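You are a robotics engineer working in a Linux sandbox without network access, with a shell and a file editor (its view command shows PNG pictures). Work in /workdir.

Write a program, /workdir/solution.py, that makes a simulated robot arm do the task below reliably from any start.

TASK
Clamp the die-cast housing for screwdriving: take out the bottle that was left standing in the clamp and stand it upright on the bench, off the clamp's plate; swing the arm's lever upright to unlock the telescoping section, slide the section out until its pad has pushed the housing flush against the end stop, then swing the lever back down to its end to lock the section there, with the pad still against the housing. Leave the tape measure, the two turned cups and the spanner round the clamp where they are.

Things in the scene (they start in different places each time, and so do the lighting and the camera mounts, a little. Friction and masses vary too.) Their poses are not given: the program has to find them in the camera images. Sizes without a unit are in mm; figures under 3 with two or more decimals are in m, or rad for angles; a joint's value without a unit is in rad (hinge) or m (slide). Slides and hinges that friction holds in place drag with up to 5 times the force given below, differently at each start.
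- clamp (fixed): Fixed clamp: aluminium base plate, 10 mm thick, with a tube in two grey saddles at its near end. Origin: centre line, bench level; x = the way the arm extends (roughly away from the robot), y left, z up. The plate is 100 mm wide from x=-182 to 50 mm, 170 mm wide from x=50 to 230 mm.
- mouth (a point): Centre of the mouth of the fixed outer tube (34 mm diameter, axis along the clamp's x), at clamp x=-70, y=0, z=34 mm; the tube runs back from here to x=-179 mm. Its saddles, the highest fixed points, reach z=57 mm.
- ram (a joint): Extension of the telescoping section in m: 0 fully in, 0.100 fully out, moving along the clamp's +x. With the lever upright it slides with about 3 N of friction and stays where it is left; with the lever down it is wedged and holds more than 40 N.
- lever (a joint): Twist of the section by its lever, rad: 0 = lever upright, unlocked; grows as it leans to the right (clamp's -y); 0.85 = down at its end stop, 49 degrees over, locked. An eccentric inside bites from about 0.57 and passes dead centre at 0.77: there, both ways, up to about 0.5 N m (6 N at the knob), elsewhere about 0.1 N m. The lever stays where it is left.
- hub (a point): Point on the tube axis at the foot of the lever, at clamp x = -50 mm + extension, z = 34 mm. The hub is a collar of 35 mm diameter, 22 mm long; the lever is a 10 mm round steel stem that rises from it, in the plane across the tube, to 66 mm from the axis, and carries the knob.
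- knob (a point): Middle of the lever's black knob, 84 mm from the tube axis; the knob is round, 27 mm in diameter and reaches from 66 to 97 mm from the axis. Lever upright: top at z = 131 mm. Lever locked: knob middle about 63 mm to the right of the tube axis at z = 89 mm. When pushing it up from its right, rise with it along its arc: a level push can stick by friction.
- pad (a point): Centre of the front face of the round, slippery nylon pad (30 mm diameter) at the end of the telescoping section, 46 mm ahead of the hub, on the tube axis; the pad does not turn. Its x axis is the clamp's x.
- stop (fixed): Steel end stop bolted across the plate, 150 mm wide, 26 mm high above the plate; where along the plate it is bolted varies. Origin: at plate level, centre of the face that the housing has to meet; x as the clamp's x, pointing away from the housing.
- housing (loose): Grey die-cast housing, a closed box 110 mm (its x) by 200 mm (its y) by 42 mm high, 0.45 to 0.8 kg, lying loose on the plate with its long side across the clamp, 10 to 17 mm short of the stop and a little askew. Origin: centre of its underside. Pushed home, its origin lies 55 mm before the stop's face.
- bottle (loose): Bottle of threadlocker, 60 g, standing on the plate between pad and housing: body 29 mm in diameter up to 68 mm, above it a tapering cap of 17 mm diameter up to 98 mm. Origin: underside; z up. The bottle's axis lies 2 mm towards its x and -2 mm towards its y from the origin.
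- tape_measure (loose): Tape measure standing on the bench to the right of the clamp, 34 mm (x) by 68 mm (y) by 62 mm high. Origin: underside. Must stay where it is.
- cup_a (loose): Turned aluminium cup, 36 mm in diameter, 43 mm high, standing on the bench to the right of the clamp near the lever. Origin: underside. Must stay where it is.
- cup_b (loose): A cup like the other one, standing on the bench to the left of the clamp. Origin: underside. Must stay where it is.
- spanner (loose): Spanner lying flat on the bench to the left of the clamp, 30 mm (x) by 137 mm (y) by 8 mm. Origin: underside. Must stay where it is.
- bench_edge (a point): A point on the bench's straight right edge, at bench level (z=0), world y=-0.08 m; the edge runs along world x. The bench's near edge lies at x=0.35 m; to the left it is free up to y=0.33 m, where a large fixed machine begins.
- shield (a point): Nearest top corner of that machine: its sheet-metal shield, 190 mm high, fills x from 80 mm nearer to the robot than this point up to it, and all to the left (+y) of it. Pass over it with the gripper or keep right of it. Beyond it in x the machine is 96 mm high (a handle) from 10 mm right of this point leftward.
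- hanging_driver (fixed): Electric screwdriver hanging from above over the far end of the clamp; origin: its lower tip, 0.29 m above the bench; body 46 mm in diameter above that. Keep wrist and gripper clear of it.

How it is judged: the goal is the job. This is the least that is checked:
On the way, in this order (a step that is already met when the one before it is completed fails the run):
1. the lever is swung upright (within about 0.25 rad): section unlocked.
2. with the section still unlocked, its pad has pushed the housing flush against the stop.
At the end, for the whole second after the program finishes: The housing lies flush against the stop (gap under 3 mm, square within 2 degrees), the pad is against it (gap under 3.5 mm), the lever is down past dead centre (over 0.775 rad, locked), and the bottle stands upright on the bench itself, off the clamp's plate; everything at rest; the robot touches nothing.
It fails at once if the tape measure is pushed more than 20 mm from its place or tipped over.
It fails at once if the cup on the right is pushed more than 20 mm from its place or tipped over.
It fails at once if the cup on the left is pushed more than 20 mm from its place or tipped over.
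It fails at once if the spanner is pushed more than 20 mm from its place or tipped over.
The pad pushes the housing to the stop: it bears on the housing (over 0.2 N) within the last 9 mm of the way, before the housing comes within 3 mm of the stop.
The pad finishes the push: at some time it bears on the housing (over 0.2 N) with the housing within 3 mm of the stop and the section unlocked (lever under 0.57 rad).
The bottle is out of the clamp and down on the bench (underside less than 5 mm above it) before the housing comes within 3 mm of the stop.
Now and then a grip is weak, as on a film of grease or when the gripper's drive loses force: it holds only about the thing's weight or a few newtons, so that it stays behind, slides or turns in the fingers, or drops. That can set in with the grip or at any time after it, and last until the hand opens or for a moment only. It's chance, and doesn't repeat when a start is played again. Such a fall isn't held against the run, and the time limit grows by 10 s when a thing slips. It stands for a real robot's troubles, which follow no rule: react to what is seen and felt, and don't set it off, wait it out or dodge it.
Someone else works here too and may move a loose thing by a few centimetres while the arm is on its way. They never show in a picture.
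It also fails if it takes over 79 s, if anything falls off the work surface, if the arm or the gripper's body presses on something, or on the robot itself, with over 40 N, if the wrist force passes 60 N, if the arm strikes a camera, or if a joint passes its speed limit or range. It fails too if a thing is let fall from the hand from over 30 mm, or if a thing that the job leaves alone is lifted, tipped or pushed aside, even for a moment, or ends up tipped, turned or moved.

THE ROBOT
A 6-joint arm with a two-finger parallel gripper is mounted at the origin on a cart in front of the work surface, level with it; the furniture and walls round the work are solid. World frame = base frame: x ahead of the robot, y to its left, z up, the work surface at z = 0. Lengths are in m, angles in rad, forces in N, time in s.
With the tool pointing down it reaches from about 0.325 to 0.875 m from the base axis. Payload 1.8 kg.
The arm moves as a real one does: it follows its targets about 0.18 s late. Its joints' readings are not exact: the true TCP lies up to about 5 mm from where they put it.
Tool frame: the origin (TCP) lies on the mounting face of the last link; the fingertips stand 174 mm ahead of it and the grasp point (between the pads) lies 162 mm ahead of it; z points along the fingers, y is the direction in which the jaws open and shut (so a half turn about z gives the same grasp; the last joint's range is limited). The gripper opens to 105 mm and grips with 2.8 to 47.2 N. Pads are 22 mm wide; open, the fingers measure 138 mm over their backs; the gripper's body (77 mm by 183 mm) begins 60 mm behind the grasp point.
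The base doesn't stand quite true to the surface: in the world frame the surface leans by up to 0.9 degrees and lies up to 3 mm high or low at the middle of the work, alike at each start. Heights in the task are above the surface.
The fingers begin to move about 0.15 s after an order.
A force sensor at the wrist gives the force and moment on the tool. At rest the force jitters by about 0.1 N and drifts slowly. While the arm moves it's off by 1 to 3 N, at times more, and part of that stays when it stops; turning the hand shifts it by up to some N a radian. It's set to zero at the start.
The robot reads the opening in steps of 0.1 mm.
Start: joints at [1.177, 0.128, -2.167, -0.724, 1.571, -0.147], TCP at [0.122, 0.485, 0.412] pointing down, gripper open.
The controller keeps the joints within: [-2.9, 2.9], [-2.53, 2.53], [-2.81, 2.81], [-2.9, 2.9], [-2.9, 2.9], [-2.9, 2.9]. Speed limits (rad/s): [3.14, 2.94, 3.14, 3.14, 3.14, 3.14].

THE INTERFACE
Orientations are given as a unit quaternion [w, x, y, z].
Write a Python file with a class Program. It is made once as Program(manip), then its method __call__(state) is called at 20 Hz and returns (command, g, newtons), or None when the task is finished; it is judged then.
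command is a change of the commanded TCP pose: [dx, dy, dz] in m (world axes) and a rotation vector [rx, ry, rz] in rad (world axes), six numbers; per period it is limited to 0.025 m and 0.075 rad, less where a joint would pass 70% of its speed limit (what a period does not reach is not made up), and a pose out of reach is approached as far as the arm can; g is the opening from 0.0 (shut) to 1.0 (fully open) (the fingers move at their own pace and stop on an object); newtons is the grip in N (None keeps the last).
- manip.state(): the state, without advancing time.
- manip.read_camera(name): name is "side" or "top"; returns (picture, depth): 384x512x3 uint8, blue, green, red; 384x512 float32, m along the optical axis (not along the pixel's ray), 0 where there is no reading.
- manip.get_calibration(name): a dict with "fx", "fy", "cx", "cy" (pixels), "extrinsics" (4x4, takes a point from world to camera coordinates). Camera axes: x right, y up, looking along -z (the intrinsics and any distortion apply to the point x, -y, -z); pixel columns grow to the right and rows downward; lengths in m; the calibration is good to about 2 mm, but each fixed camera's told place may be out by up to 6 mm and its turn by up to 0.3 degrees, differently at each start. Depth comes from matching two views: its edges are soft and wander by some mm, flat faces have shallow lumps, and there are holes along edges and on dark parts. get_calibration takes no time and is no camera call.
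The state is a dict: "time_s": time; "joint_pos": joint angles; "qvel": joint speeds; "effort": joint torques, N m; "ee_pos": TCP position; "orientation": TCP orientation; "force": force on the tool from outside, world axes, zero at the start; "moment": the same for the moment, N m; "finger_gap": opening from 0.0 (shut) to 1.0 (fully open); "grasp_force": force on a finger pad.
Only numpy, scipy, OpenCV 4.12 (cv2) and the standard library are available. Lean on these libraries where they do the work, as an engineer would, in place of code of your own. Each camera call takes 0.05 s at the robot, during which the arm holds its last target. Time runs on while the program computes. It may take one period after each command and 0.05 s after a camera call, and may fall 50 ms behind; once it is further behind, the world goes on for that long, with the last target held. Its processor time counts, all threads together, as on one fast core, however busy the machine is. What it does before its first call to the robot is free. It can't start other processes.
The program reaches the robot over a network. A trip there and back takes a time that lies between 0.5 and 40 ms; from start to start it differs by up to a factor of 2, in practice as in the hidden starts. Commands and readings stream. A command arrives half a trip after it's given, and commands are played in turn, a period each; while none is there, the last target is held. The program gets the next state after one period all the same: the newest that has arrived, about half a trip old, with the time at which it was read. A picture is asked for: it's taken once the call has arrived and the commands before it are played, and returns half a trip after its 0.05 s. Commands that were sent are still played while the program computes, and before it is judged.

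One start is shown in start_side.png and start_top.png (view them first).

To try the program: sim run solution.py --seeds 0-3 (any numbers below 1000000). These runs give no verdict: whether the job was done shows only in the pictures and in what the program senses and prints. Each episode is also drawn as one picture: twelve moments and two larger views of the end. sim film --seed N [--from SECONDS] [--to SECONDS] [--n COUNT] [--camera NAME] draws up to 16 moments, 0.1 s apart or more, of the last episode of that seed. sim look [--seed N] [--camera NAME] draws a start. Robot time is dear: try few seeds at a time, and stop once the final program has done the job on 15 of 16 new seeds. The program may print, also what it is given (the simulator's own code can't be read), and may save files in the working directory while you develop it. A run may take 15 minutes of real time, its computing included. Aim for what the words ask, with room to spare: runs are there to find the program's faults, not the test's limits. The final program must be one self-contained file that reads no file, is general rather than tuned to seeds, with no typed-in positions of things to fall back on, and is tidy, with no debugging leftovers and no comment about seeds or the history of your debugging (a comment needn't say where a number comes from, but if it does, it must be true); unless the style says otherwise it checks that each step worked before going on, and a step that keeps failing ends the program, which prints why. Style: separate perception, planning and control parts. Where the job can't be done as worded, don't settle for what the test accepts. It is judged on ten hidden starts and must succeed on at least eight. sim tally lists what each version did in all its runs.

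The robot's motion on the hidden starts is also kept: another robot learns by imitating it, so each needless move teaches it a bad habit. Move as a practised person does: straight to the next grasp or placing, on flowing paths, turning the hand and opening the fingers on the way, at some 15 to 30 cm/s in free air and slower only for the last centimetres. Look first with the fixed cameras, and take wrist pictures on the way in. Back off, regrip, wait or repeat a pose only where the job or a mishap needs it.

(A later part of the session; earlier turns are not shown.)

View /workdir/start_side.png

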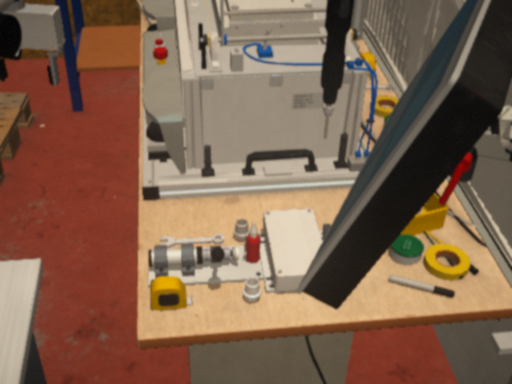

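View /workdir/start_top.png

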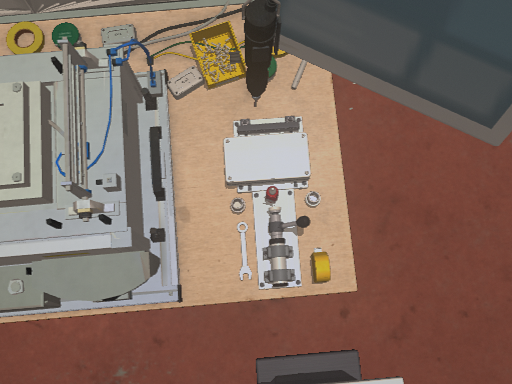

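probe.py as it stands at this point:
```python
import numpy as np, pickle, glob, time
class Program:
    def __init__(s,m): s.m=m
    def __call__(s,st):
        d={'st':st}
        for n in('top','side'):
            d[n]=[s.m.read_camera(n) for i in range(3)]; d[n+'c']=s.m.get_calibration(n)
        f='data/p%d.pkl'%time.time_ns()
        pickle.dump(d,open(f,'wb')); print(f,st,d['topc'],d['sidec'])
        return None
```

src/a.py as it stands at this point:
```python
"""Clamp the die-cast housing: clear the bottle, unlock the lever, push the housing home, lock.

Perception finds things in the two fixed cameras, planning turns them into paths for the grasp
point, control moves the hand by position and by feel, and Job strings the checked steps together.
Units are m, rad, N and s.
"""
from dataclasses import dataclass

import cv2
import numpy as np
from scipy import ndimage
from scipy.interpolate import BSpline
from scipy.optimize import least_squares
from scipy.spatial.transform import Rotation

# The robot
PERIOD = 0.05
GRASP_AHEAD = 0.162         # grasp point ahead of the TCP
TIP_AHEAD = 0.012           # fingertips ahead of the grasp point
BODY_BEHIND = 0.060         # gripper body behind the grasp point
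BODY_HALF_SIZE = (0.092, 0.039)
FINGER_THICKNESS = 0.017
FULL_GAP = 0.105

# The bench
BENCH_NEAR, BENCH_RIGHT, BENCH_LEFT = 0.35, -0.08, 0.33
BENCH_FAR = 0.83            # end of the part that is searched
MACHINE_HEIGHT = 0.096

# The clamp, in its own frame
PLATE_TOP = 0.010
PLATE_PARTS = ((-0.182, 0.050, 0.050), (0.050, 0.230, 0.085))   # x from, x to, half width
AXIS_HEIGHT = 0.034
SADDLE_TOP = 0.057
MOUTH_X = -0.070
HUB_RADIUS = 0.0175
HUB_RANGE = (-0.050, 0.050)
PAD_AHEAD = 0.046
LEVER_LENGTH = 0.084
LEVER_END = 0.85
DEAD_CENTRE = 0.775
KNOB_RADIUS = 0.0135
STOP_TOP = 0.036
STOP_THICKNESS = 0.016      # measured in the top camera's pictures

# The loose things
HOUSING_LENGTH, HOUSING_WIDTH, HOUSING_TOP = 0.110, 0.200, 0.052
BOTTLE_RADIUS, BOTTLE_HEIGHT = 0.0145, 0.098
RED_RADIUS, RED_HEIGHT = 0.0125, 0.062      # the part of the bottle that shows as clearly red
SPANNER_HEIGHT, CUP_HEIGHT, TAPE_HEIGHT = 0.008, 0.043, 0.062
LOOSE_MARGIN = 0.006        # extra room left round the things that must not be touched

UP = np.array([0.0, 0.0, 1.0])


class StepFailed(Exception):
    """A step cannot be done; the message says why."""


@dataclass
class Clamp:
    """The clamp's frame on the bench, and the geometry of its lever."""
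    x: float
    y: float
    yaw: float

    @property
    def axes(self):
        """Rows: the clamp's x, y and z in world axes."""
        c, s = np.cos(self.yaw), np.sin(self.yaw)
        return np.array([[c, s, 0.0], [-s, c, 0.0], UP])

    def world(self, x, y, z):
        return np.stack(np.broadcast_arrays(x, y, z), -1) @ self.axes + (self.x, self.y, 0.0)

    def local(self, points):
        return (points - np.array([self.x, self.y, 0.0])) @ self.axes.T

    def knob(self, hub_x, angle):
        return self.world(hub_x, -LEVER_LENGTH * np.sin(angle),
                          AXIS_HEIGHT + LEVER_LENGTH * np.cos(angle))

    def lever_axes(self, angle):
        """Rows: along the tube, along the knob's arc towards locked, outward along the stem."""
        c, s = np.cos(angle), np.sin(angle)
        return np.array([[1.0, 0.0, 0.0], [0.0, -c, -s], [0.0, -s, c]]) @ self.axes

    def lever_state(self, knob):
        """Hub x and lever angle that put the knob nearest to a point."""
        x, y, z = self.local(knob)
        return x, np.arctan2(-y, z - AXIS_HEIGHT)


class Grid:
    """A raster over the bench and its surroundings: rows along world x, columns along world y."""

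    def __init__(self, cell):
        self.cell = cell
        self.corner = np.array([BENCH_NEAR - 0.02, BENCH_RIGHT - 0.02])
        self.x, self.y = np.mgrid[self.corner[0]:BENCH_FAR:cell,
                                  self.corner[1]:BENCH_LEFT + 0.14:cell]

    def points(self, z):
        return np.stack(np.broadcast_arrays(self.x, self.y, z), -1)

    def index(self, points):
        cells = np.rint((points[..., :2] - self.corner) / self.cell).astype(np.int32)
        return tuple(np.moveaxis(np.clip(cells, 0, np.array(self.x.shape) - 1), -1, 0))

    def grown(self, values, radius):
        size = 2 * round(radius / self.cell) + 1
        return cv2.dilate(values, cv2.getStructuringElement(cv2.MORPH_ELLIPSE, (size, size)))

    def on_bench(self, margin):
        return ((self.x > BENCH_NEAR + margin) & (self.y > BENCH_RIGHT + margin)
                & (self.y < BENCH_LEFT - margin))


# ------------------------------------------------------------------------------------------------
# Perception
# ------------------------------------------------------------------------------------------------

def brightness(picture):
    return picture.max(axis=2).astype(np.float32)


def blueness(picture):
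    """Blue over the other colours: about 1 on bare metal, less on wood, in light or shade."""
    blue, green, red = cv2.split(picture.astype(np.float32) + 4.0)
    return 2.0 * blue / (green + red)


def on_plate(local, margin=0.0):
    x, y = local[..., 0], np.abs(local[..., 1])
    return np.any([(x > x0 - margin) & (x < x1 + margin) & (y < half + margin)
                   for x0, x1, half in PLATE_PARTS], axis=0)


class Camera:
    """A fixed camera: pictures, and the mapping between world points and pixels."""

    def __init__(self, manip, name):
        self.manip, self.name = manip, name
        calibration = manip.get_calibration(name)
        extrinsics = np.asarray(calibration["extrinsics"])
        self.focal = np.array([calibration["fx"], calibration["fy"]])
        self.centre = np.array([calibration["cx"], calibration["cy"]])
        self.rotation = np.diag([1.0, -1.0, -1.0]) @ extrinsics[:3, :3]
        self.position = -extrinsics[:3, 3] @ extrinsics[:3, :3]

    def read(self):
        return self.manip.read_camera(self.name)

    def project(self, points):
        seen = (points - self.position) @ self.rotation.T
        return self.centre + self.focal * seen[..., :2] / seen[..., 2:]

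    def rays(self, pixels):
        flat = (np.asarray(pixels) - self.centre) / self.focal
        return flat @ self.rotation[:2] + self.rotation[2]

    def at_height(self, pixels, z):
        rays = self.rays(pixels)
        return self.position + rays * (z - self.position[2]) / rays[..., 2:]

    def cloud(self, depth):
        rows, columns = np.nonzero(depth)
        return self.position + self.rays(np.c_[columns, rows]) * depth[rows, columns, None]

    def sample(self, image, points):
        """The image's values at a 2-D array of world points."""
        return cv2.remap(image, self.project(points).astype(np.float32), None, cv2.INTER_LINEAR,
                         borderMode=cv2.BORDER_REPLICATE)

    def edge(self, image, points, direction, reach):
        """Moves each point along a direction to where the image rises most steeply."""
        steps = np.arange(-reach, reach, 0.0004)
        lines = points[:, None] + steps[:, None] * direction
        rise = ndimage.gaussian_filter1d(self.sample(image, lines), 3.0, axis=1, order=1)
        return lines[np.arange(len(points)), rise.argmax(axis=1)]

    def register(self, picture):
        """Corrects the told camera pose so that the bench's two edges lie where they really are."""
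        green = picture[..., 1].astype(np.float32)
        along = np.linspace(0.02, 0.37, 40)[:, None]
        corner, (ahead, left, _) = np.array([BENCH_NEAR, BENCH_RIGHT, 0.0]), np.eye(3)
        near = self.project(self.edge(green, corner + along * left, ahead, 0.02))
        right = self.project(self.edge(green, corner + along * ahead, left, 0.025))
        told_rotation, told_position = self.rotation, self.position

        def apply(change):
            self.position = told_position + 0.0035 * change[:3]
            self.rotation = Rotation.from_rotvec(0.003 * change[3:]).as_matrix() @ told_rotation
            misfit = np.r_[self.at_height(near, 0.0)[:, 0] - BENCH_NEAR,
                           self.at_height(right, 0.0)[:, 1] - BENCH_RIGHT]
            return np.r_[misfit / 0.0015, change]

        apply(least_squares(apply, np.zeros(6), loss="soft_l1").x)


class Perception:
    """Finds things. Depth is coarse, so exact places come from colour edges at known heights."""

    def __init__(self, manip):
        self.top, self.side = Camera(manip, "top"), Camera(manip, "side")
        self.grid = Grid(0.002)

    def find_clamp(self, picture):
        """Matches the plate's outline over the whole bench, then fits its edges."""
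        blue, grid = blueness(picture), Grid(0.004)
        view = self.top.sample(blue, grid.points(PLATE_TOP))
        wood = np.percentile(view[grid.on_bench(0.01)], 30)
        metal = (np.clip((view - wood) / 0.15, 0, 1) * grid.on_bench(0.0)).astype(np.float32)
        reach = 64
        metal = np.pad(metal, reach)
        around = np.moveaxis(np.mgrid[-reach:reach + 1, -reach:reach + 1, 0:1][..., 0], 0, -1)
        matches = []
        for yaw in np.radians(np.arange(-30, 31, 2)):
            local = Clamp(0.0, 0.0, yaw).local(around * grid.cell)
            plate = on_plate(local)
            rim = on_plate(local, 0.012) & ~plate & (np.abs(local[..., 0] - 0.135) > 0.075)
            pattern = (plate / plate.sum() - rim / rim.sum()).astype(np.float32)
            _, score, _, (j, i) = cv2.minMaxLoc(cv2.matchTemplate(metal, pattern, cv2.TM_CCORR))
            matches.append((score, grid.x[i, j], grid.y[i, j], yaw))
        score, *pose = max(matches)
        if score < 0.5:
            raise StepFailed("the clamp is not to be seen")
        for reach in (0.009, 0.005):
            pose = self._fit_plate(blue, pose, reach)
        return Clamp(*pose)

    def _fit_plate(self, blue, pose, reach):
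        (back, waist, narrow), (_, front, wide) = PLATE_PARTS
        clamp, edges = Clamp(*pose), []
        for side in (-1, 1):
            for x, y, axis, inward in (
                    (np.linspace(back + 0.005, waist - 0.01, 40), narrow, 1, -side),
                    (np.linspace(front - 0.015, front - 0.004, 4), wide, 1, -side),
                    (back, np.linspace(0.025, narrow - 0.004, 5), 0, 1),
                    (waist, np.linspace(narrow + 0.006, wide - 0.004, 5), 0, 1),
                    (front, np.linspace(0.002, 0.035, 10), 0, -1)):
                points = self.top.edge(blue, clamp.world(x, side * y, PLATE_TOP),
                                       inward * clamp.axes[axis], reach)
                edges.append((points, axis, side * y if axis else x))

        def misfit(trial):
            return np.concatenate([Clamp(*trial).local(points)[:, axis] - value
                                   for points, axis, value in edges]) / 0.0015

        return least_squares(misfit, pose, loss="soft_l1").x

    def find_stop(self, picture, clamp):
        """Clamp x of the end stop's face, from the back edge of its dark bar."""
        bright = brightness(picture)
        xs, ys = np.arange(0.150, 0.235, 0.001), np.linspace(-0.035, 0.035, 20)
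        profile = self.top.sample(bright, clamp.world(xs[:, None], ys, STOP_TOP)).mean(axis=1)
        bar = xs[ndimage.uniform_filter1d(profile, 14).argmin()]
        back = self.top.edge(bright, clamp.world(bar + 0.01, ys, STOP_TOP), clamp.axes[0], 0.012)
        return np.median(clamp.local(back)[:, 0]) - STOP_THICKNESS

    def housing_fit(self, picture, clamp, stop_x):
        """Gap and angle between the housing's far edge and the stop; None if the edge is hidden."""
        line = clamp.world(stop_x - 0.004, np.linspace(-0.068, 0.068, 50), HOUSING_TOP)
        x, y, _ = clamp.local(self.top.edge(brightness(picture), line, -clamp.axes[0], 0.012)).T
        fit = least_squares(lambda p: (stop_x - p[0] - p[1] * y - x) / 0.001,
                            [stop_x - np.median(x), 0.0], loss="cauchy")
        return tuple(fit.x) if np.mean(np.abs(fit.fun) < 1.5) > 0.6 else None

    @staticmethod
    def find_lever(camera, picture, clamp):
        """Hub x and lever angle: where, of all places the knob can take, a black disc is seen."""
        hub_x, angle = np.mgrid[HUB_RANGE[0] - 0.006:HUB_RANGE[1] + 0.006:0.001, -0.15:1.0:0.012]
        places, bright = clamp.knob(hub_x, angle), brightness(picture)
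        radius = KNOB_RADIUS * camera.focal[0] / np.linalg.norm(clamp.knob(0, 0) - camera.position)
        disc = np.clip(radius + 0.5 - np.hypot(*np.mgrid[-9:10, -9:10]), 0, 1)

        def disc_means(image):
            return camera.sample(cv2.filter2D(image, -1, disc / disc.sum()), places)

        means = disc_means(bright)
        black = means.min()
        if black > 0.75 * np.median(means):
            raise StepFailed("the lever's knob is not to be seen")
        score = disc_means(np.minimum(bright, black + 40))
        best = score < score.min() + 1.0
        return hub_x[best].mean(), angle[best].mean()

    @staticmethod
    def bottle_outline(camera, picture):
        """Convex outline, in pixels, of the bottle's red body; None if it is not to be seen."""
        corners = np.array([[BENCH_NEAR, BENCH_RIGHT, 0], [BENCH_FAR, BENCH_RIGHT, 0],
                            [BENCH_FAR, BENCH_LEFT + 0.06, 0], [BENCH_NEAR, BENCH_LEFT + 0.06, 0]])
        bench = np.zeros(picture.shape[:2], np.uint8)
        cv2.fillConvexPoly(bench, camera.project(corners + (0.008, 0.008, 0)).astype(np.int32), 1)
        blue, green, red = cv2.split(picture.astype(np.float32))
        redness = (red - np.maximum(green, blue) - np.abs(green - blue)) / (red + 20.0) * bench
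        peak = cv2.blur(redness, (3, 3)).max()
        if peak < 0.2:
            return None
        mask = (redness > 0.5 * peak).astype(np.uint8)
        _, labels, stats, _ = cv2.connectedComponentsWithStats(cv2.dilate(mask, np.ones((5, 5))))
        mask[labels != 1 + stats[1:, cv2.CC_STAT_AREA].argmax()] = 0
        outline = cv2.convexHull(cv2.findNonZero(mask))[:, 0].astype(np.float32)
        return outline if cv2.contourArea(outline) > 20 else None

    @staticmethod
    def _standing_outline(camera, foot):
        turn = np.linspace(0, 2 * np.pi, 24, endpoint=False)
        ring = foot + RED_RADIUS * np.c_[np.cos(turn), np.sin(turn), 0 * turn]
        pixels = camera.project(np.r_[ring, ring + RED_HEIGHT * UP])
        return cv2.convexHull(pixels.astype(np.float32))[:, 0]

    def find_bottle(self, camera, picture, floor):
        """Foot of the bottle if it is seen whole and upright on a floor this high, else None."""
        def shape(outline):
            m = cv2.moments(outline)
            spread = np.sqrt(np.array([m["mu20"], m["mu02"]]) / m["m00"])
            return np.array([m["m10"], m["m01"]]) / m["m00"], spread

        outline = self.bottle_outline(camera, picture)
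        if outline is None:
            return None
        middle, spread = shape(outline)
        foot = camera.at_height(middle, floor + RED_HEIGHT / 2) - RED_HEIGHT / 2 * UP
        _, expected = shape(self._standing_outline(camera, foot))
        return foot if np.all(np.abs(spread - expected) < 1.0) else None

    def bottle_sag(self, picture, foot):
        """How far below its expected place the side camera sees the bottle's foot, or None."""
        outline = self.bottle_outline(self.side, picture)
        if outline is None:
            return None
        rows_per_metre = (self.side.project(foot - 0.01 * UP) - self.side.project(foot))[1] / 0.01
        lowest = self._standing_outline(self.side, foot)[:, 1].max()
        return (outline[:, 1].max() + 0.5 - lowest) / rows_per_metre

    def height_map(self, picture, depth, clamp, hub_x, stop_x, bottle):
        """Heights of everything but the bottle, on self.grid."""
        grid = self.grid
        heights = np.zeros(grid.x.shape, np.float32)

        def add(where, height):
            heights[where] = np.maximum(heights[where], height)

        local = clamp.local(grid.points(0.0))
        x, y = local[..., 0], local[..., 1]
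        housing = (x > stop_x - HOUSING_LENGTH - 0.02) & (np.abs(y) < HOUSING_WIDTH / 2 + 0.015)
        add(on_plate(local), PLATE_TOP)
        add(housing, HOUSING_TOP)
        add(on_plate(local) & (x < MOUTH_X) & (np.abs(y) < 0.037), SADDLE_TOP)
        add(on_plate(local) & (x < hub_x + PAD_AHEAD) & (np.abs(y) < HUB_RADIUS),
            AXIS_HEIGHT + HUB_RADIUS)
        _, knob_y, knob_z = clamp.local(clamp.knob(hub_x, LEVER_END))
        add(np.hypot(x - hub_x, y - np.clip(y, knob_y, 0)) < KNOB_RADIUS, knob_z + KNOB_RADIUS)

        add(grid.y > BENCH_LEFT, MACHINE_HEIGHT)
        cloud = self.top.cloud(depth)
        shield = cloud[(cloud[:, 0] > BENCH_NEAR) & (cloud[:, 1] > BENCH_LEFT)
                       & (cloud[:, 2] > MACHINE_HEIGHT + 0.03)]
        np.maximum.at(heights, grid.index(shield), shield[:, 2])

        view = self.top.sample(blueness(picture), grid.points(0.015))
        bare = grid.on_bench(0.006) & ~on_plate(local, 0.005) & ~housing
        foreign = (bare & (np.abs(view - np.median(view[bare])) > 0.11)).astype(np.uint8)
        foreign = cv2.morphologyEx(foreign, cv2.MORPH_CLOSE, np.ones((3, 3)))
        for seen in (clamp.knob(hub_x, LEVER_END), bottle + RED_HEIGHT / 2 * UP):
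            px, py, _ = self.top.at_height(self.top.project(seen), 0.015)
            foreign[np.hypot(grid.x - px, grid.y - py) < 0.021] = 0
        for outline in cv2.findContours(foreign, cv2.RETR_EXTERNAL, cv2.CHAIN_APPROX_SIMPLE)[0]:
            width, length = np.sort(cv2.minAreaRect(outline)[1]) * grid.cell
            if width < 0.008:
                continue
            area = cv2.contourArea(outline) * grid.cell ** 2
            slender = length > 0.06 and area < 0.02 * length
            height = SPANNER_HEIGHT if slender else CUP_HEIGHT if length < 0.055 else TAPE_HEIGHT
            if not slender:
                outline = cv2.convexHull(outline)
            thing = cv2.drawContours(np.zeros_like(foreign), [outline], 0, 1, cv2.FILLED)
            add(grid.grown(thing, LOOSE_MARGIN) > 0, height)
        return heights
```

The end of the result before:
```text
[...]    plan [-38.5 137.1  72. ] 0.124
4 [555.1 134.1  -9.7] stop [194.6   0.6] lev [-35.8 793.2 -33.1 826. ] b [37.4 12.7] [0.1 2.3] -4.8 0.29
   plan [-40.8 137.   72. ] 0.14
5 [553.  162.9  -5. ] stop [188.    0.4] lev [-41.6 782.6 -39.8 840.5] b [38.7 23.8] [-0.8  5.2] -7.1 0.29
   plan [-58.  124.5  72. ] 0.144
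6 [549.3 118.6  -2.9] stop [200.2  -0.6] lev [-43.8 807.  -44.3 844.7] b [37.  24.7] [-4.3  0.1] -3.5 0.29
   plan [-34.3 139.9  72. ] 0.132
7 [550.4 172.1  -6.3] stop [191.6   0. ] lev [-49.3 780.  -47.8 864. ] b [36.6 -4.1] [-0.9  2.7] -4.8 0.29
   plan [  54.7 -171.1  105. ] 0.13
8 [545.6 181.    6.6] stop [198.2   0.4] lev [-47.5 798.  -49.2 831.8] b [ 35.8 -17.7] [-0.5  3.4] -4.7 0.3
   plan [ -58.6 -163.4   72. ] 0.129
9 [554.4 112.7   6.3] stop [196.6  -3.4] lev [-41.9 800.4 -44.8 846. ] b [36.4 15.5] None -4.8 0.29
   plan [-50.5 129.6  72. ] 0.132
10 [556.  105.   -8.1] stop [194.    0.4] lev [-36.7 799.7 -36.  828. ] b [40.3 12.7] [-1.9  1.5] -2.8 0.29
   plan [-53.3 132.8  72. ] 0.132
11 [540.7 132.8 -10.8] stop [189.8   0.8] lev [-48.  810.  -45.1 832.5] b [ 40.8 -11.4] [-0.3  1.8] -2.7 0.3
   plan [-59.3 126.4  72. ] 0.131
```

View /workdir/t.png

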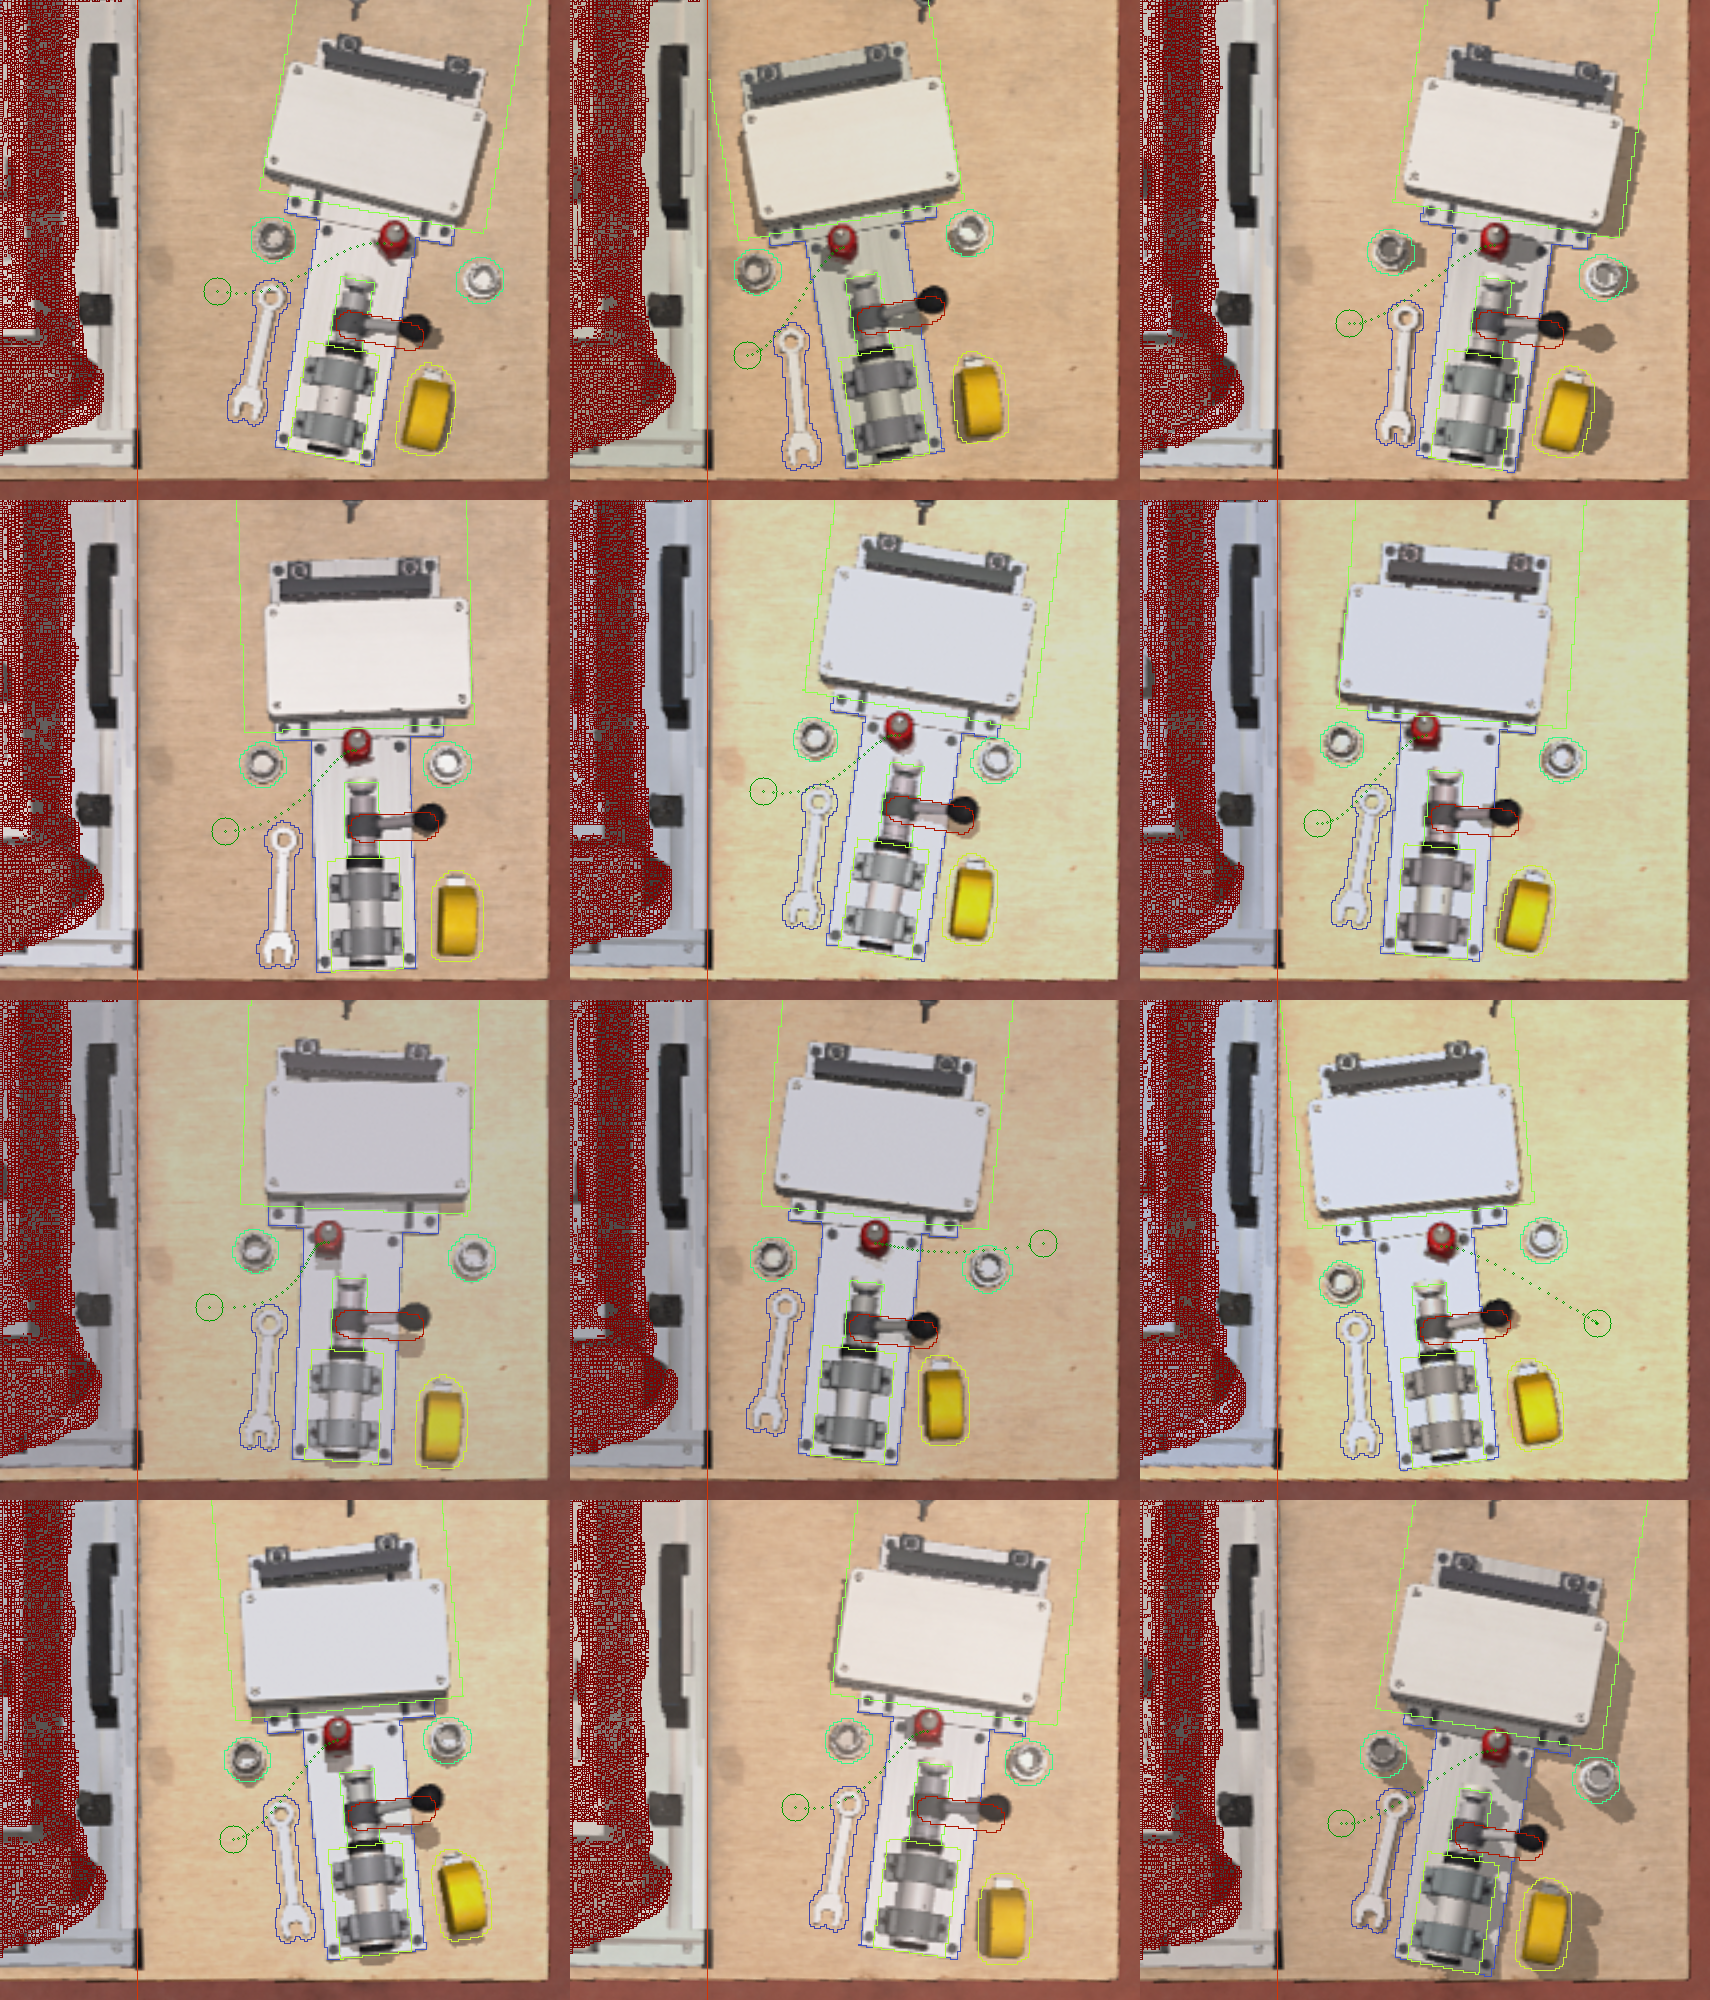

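```bash
cd /workdir; sed -i 's/np.abs(spread - expected) < 1.0)/np.abs(spread \/ expected - 1.0) < 0.25)/' src/a.py
cat > src/c.py <<'E'

# ------------------------------------------------------------------------------------------------
# Control. Motions are generators that yield one robot command per period.
# ------------------------------------------------------------------------------------------------

BOTTLE_GRIP, CENTRING_GRIP, KNOB_GRIP = 15.0, 6.0, 35.0
BUMP_FORCE = 12.0


class Arm:
    """Keeps the commanded pose and the grip, and moves the hand."""

    def __init__(self, state):
        self.state = state
        self._tcp = np.array(state["ee_pos"])
        self._turn = self._orientation()
        self.target = self.pose
        self.opening, self.grip = FULL_GAP, BOTTLE_GRIP
        self.speed = 0.0
        self._zero = np.zeros(3)

    def _orientation(self):
        return Rotation.from_quat(np.roll(self.state["orientation"], -1))

    @property
    def pose(self):
        _, jaws, fingers = self._orientation().as_matrix().T
        return np.r_[self.state["ee_pos"] + GRASP_AHEAD * fingers, np.arctan2(jaws[1], jaws[0])]

    @property
    def gap(self):
        return self.state["finger_gap"] * FULL_GAP

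    @property
    def force(self):
        return self.state["force"] - self._zero

    def tare(self):
        self._zero = np.array(self.state["force"])

    def command(self, target=None):
        """The command that takes the hand to a pose, or keeps it at the last one."""
        target = self.target if target is None else np.array(target)
        self.speed = np.linalg.norm(target[:3] - self.target[:3]) / PERIOD
        tcp = target[:3] + GRASP_AHEAD * UP
        turn = Rotation.from_euler("xz", [np.pi, target[3] + np.pi / 2])
        change = np.r_[tcp - self._tcp, (turn * self._turn.inv()).as_rotvec()]
        self.target, self._tcp, self._turn = target, tcp, turn
        return change, self.opening / FULL_GAP, self.grip

    def follow(self, poses):
        for pose in poses:
            yield self.command(pose)

    def wait(self, done, limit):
        for _ in range(round(limit / PERIOD)):
            if done():
                return True
            yield self.command()
        return done()

    def settle(self, within=0.002):
        return self.wait(lambda: np.linalg.norm((self.pose - self.target)[:3]) < within, 0.5)

    def release(self):
        self.opening = OPEN_GAP
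        if not (yield from self.wait(lambda: self.gap > OPEN_GAP - 0.018, 3.0)):
            raise StepFailed("the fingers do not open")


class Job:
    def __init__(self, manip, arm):
        self.arm, self.eyes = arm, Perception(manip)

    def run(self):
        arm, eyes = self.arm, self.eyes
        top, depth = eyes.top.read(); side, _ = eyes.side.read()
        eyes.top.register(top); eyes.side.register(side)
        clamp = self.clamp = eyes.find_clamp(top); stop_x = eyes.find_stop(top, clamp)
        hub, _ = eyes.find_lever(eyes.top, top, clamp)
        foot = eyes.find_bottle(eyes.top, top, PLATE_TOP)
        heights = eyes.height_map(top, depth, clamp, hub, stop_x, foot)
        grasp = np.r_[foot + BOTTLE_GRIP_HEIGHT * UP, clamp.yaw - np.pi / 2]
        route = plan_carry(eyes.grid, heights, clamp, grasp)
        print('hub',hub,'home',stop_x-.156)
        arm.opening = OPEN_GAP
        self.tag='app'
        P=timed(reach_over(arm.target, grasp, 0.145), FREE_SPEED)
        k=np.argmax(P[:,2]<.13)
        yield from arm.follow(P[:k])
        print(foot,eyes.find_bottle(eyes.side,eyes.side.read()[0],PLATE_TOP))
        yield from arm.follow(P[k:])
        yield from arm.settle()
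        self.tag='close'; arm.tare()
        arm.opening=0
        yield from arm.wait(lambda: arm.state['grasp_force']>10,2)
        eyes.side.read();eyes.top.read()
        self.tag='lift'
        yield from arm.follow(timed(curve(arm.target,route[0]),.1))
        eyes.side.read()
        self.tag='carry'
        low=route[-1].copy();low[2]=BOTTLE_GRIP_HEIGHT+.003
        yield from arm.follow(timed(curve(*route,low),CARRY_SPEED))
        yield from arm.settle()
        eyes.side.read();eyes.top.read()
        self.tag='down';arm.tare()
        for i in range(16):
            if arm.force[2]>2.5:break
            yield arm.command(arm.target-(0,0,.0006,0))
        self.tag='rel'
        yield from arm.release()
        self.tag='toknob'
        yield from arm.follow(timed(reach_over(arm.target,np.r_[clamp.knob(hub,.85),clamp.yaw],.135),FREE_SPEED))
        yield from arm.settle()
        self.tag='kclose';arm.tare();arm.opening=0;arm.grip=CENTRING_GRIP
        off=np.zeros(3)
        def go(h,a,mask):
            A=clamp.lever_axes(a);f=A@arm.force
            off[:]+=(np.clip((f-np.clip(f,-2,2))*3e-5,-.0005,.0005)*mask)@A
            return arm.command(np.r_[clamp.knob(h,a)+off,clamp.yaw])
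        for i in range(25):
            if i==18:arm.grip=KNOB_GRIP
            yield go(hub,.85,(1,0,0))
        self.tag='up'
        for a in np.linspace(.85,0,25): yield go(hub,a,(1,0,1))
        self.tag='slide'
        while hub<stop_x-.156+.012 and -arm.force@clamp.axes[0]<25:
            hub+=.003 if hub<stop_x-.156-.022 else .0006
            yield go(hub,0,(0,0,1))
        for i in range(6): yield arm.command()
        eyes.side.read();print(eyes.housing_fit(eyes.top.read()[0],clamp,stop_x))
        self.tag='lock'
        for a in np.r_[np.linspace(0,.78,22),np.arange(.79,.98,.01)]:
            if a>.83 and -arm.force@clamp.lever_axes(a)[1]>18:break
            yield go(hub,a,(.2,0,1))
        self.tag='rel'
        yield from arm.release()
        yield from arm.follow(timed(curve(arm.target,arm.target+(0,0,.06,0)),.2))
        yield from arm.settle()
        print(eyes.find_lever(eyes.side,eyes.side.read()[0],clamp),eyes.housing_fit(eyes.top.read()[0],clamp,stop_x),off)


class Program:
    def __init__(self, manip):
        self.manip = manip
        self.job = self.steps = None

    def __call__(self, state):
        if self.job is None:
            self.job = Job(self.manip, Arm(state))
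            self.steps = self.job.run()
        self.job.arm.state = state
        return next(self.steps, None)
E
cat > src/dbg.py <<'E'

import pickle, time
_P=Program
class _M:
    def __init__(s,m,o): s.m=m;s.o=o
    def get_calibration(s,n):
        c=s.m.get_calibration(n);s.o.d[n+'c']=c;return c
    def state(s): return s.m.state()
    def read_camera(s,n):
        r=s.m.read_camera(n);s.o.d['pics'].append((s.o.t,n,r));return r
class Program(_P):
    def __init__(s,m):
        s.d={'pics':[],'log':[]};s.t=0;super().__init__(_M(m,s))
    def __call__(s,st):
        s.t=st['time_s']
        try: r=super().__call__(st)
        except Exception:
            import traceback;print(traceback.format_exc());r=None
        a=s.job.arm;g=s.steps;names=[]
        while g is not None and hasattr(g,'gi_code'): names.append(g.gi_code.co_name);g=g.gi_yieldfrom
        s.d['log'].append((s.t,getattr(s.job,'tag','/'.join(names[1:][-2:])),a.target,a.pose,a.force,a.gap,st['grasp_force'],st['moment'],st['qvel']))
        if r is None:
            c=s.job.clamp;s.d['clamp']=(c.x,c.y,c.yaw)
            f='data/p%d.pkl'%time.time_ns();pickle.dump(s.d,open(f,'wb'));print(f)
        return r
E
cat > go.sh <<'E'
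cat src/a.py src/b.py src/c.py > solution.py; cat solution.py $2 src/dbg.py > dev.py
sim run dev.py --seeds $1 > run.log; python3 - <<'F'
import re,os
t=open('run.log').read()
for s,f in re.findall(r'seed (\d+):.*?(data/p\d+\.pkl)',t,re.S): os.rename(f,f'data/r{s}.pkl')
F
grep -v 'data/p\|printed:' run.log
E
cat > lg.py <<'E'
import pickle,sys
exec(open('src/a.py').read())
d=pickle.load(open(f'data/r{sys.argv[1]}.pkl','rb'));c=Clamp(*d['clamp'])
t0,t1,k=(float(sys.argv[2]),float(sys.argv[3]),int(sys.argv[4])) if len(sys.argv)>2 else (0,99,1)
f=lambda v:' '.join('%6.1f'%x for x in v)
for t,tag,tg,p,F,g,gf,m,qv in d['log'][::k]:
    if t0<=t<=t1:print('%5.2f'%t,tag[-22:],f(c.local(tg[:3])*1e3),'|',f(c.local(p[:3])*1e3),'|',f(c.axes@F),'|',f([g*1e3,gf]))
I=[]
for t,n,(im,_) in d['pics']:
    z=cv2.resize(im[90:310,160:380] if n=='top' else im[120:340,120:340],None,fx=2,fy=2,interpolation=2);cv2.putText(z,'%.1f'%t,(5,20),0,.7,(0,255,0),2);I.append(z)
I+=[I[0]*0]*(-len(I)%4);cv2.imwrite('t.png',np.vstack([np.hstack(I[i:i+4]) for i in range(0,len(I),4)]))
E
bash go.sh 0; python3 lg.py 0 2.2 99 1 | tr -s ' '; ls pics
```

View /workdir/t.png

```text
seed 0: stopped at 17.22 s: the force at the wrist passed 60 N (17.22 s, 0.2 s of it while the program computed)
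  peaks (forces smoothed over 0.04 s; joint_speed as a share of its limit): {'wrist_N': 60.51, 'joint_speed': 0.34}
    hub -0.04700000000000001 home 0.042000000000000065
    [0.58516638 0.07775318 0.01      ] [0.58261734 0.07717891 0.01      ]
    (np.float64(0.00026406491239441344), np.float64(0.0012534338810027273))
seed 0 drawn, picture: /workdir/pics/film_15_0.png
1 run
film_15_0.png
Traceback (most recent call last):
  File "/workdir/lg.py", line 3, in <module>
    d=pickle.load(open(f'data/r{sys.argv[1]}.pkl','rb'));c=Clamp(*d['clamp'])
                  ~~~~^^^^^^^^^^^^^^^^^^^^^^^^^^^^^^^^^
FileNotFoundError: [Errno 2] No such file or directory: 'data/r0.pkl'
```

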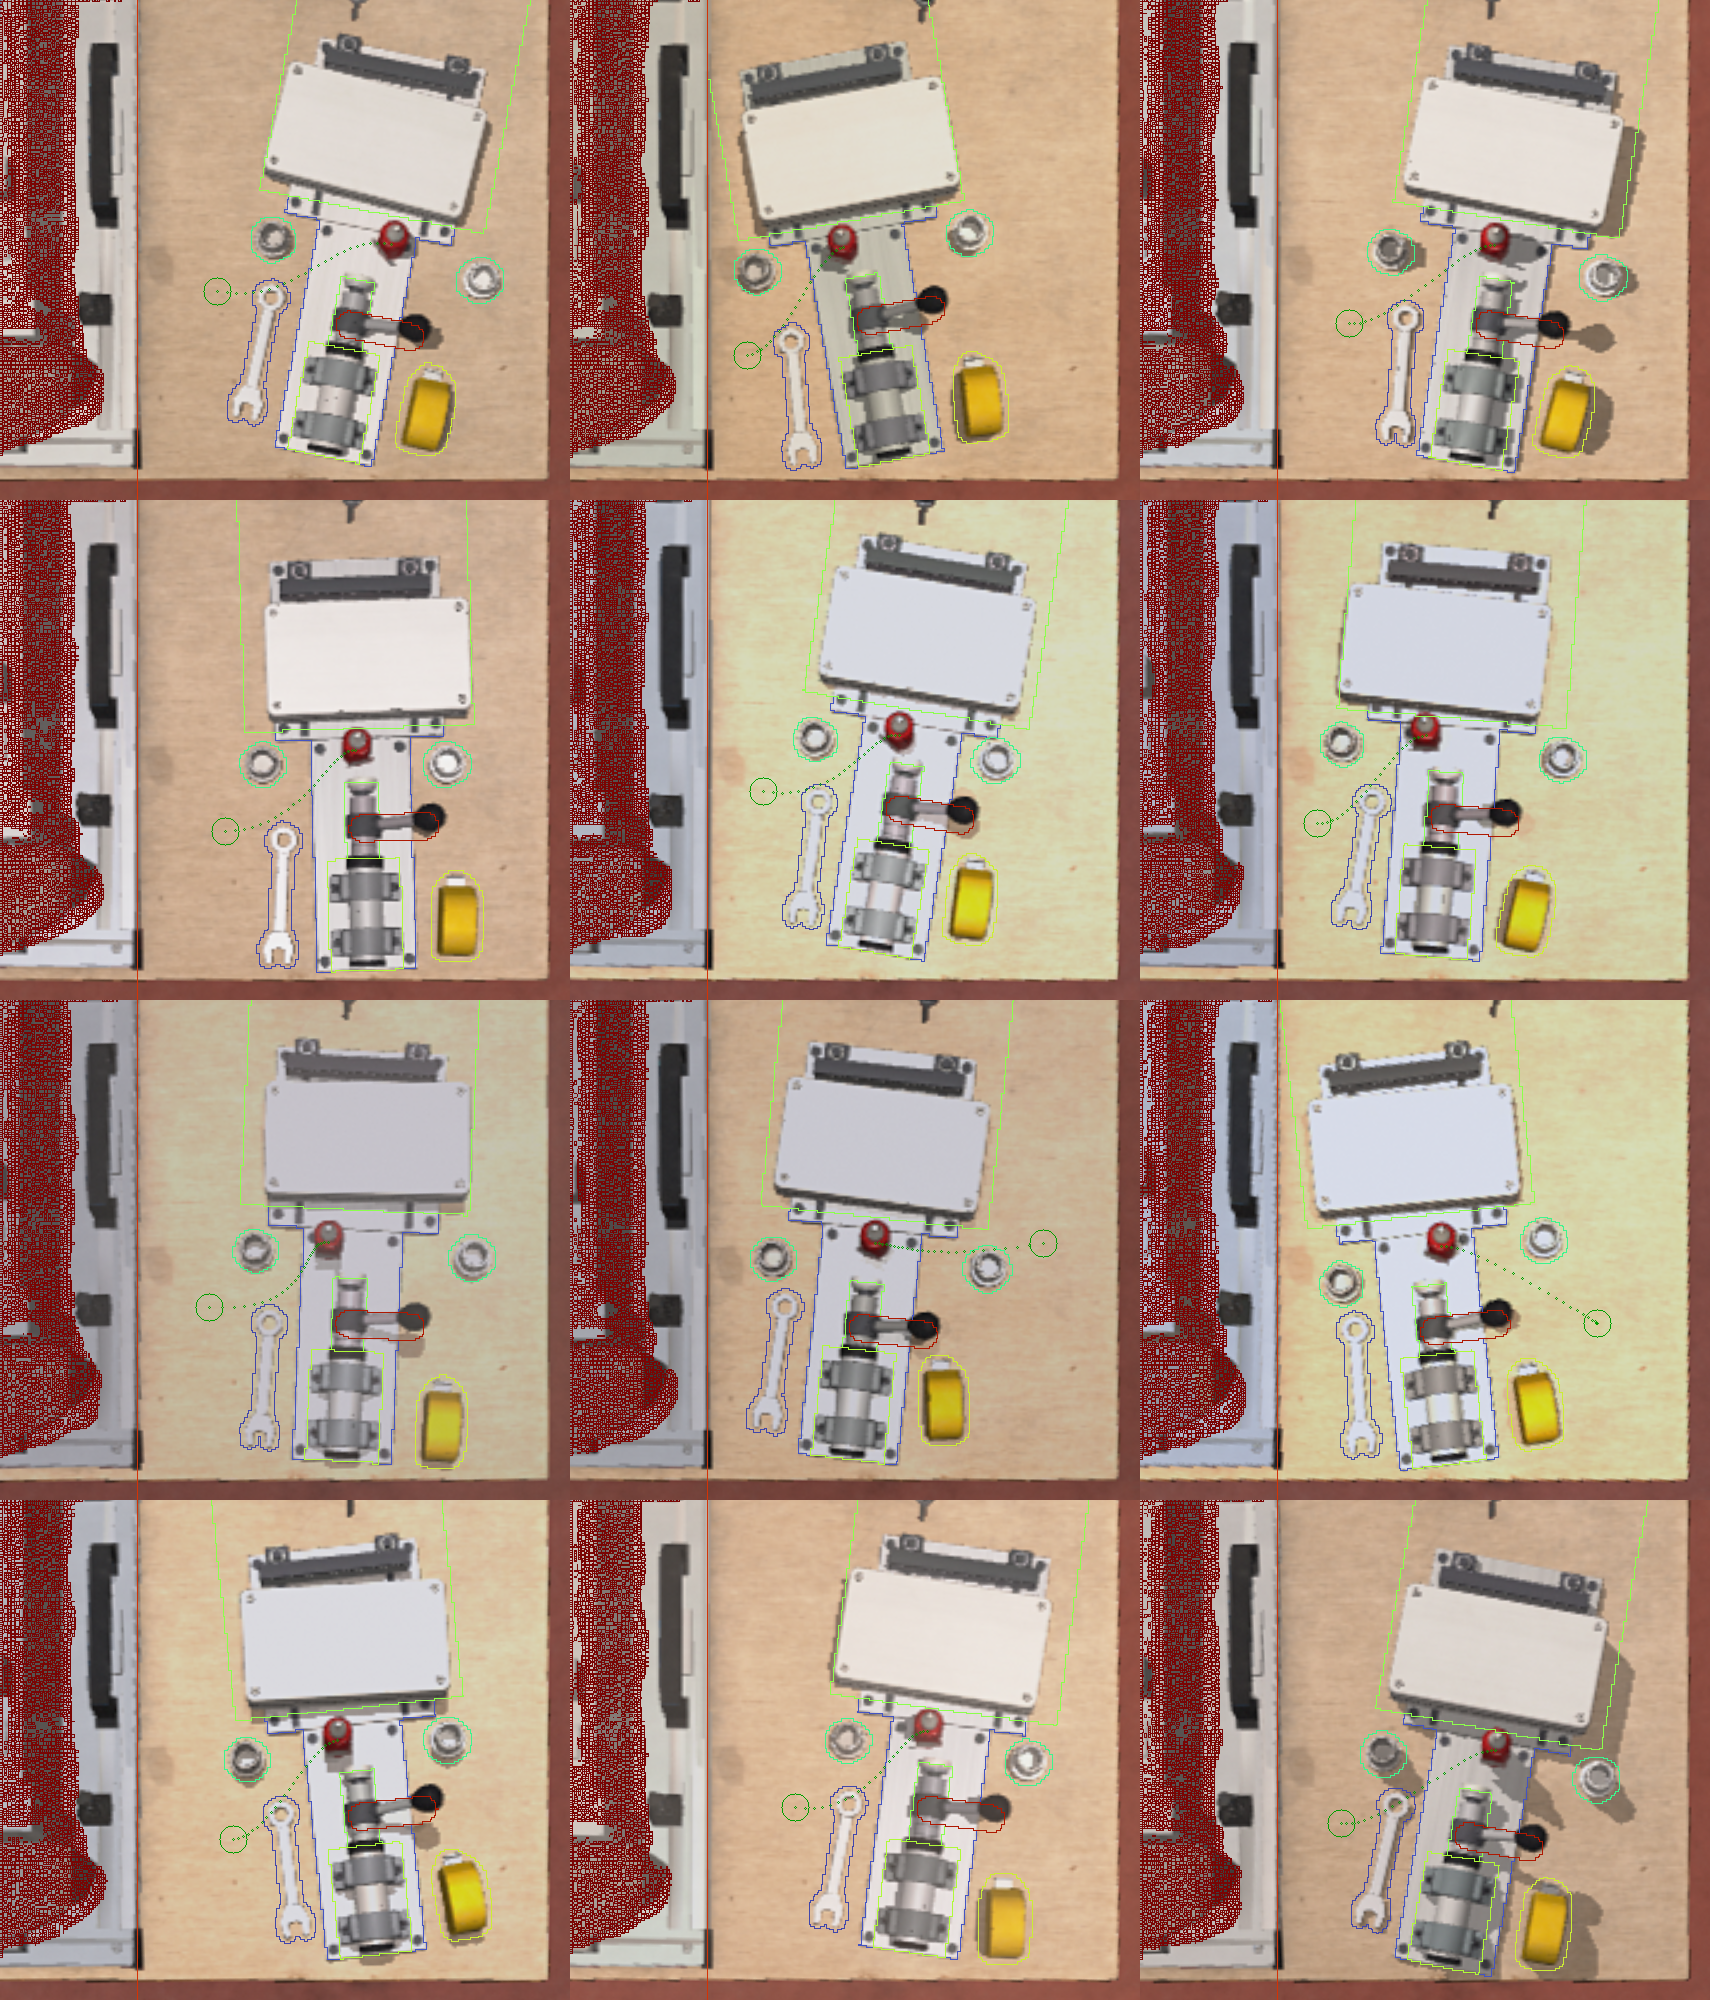

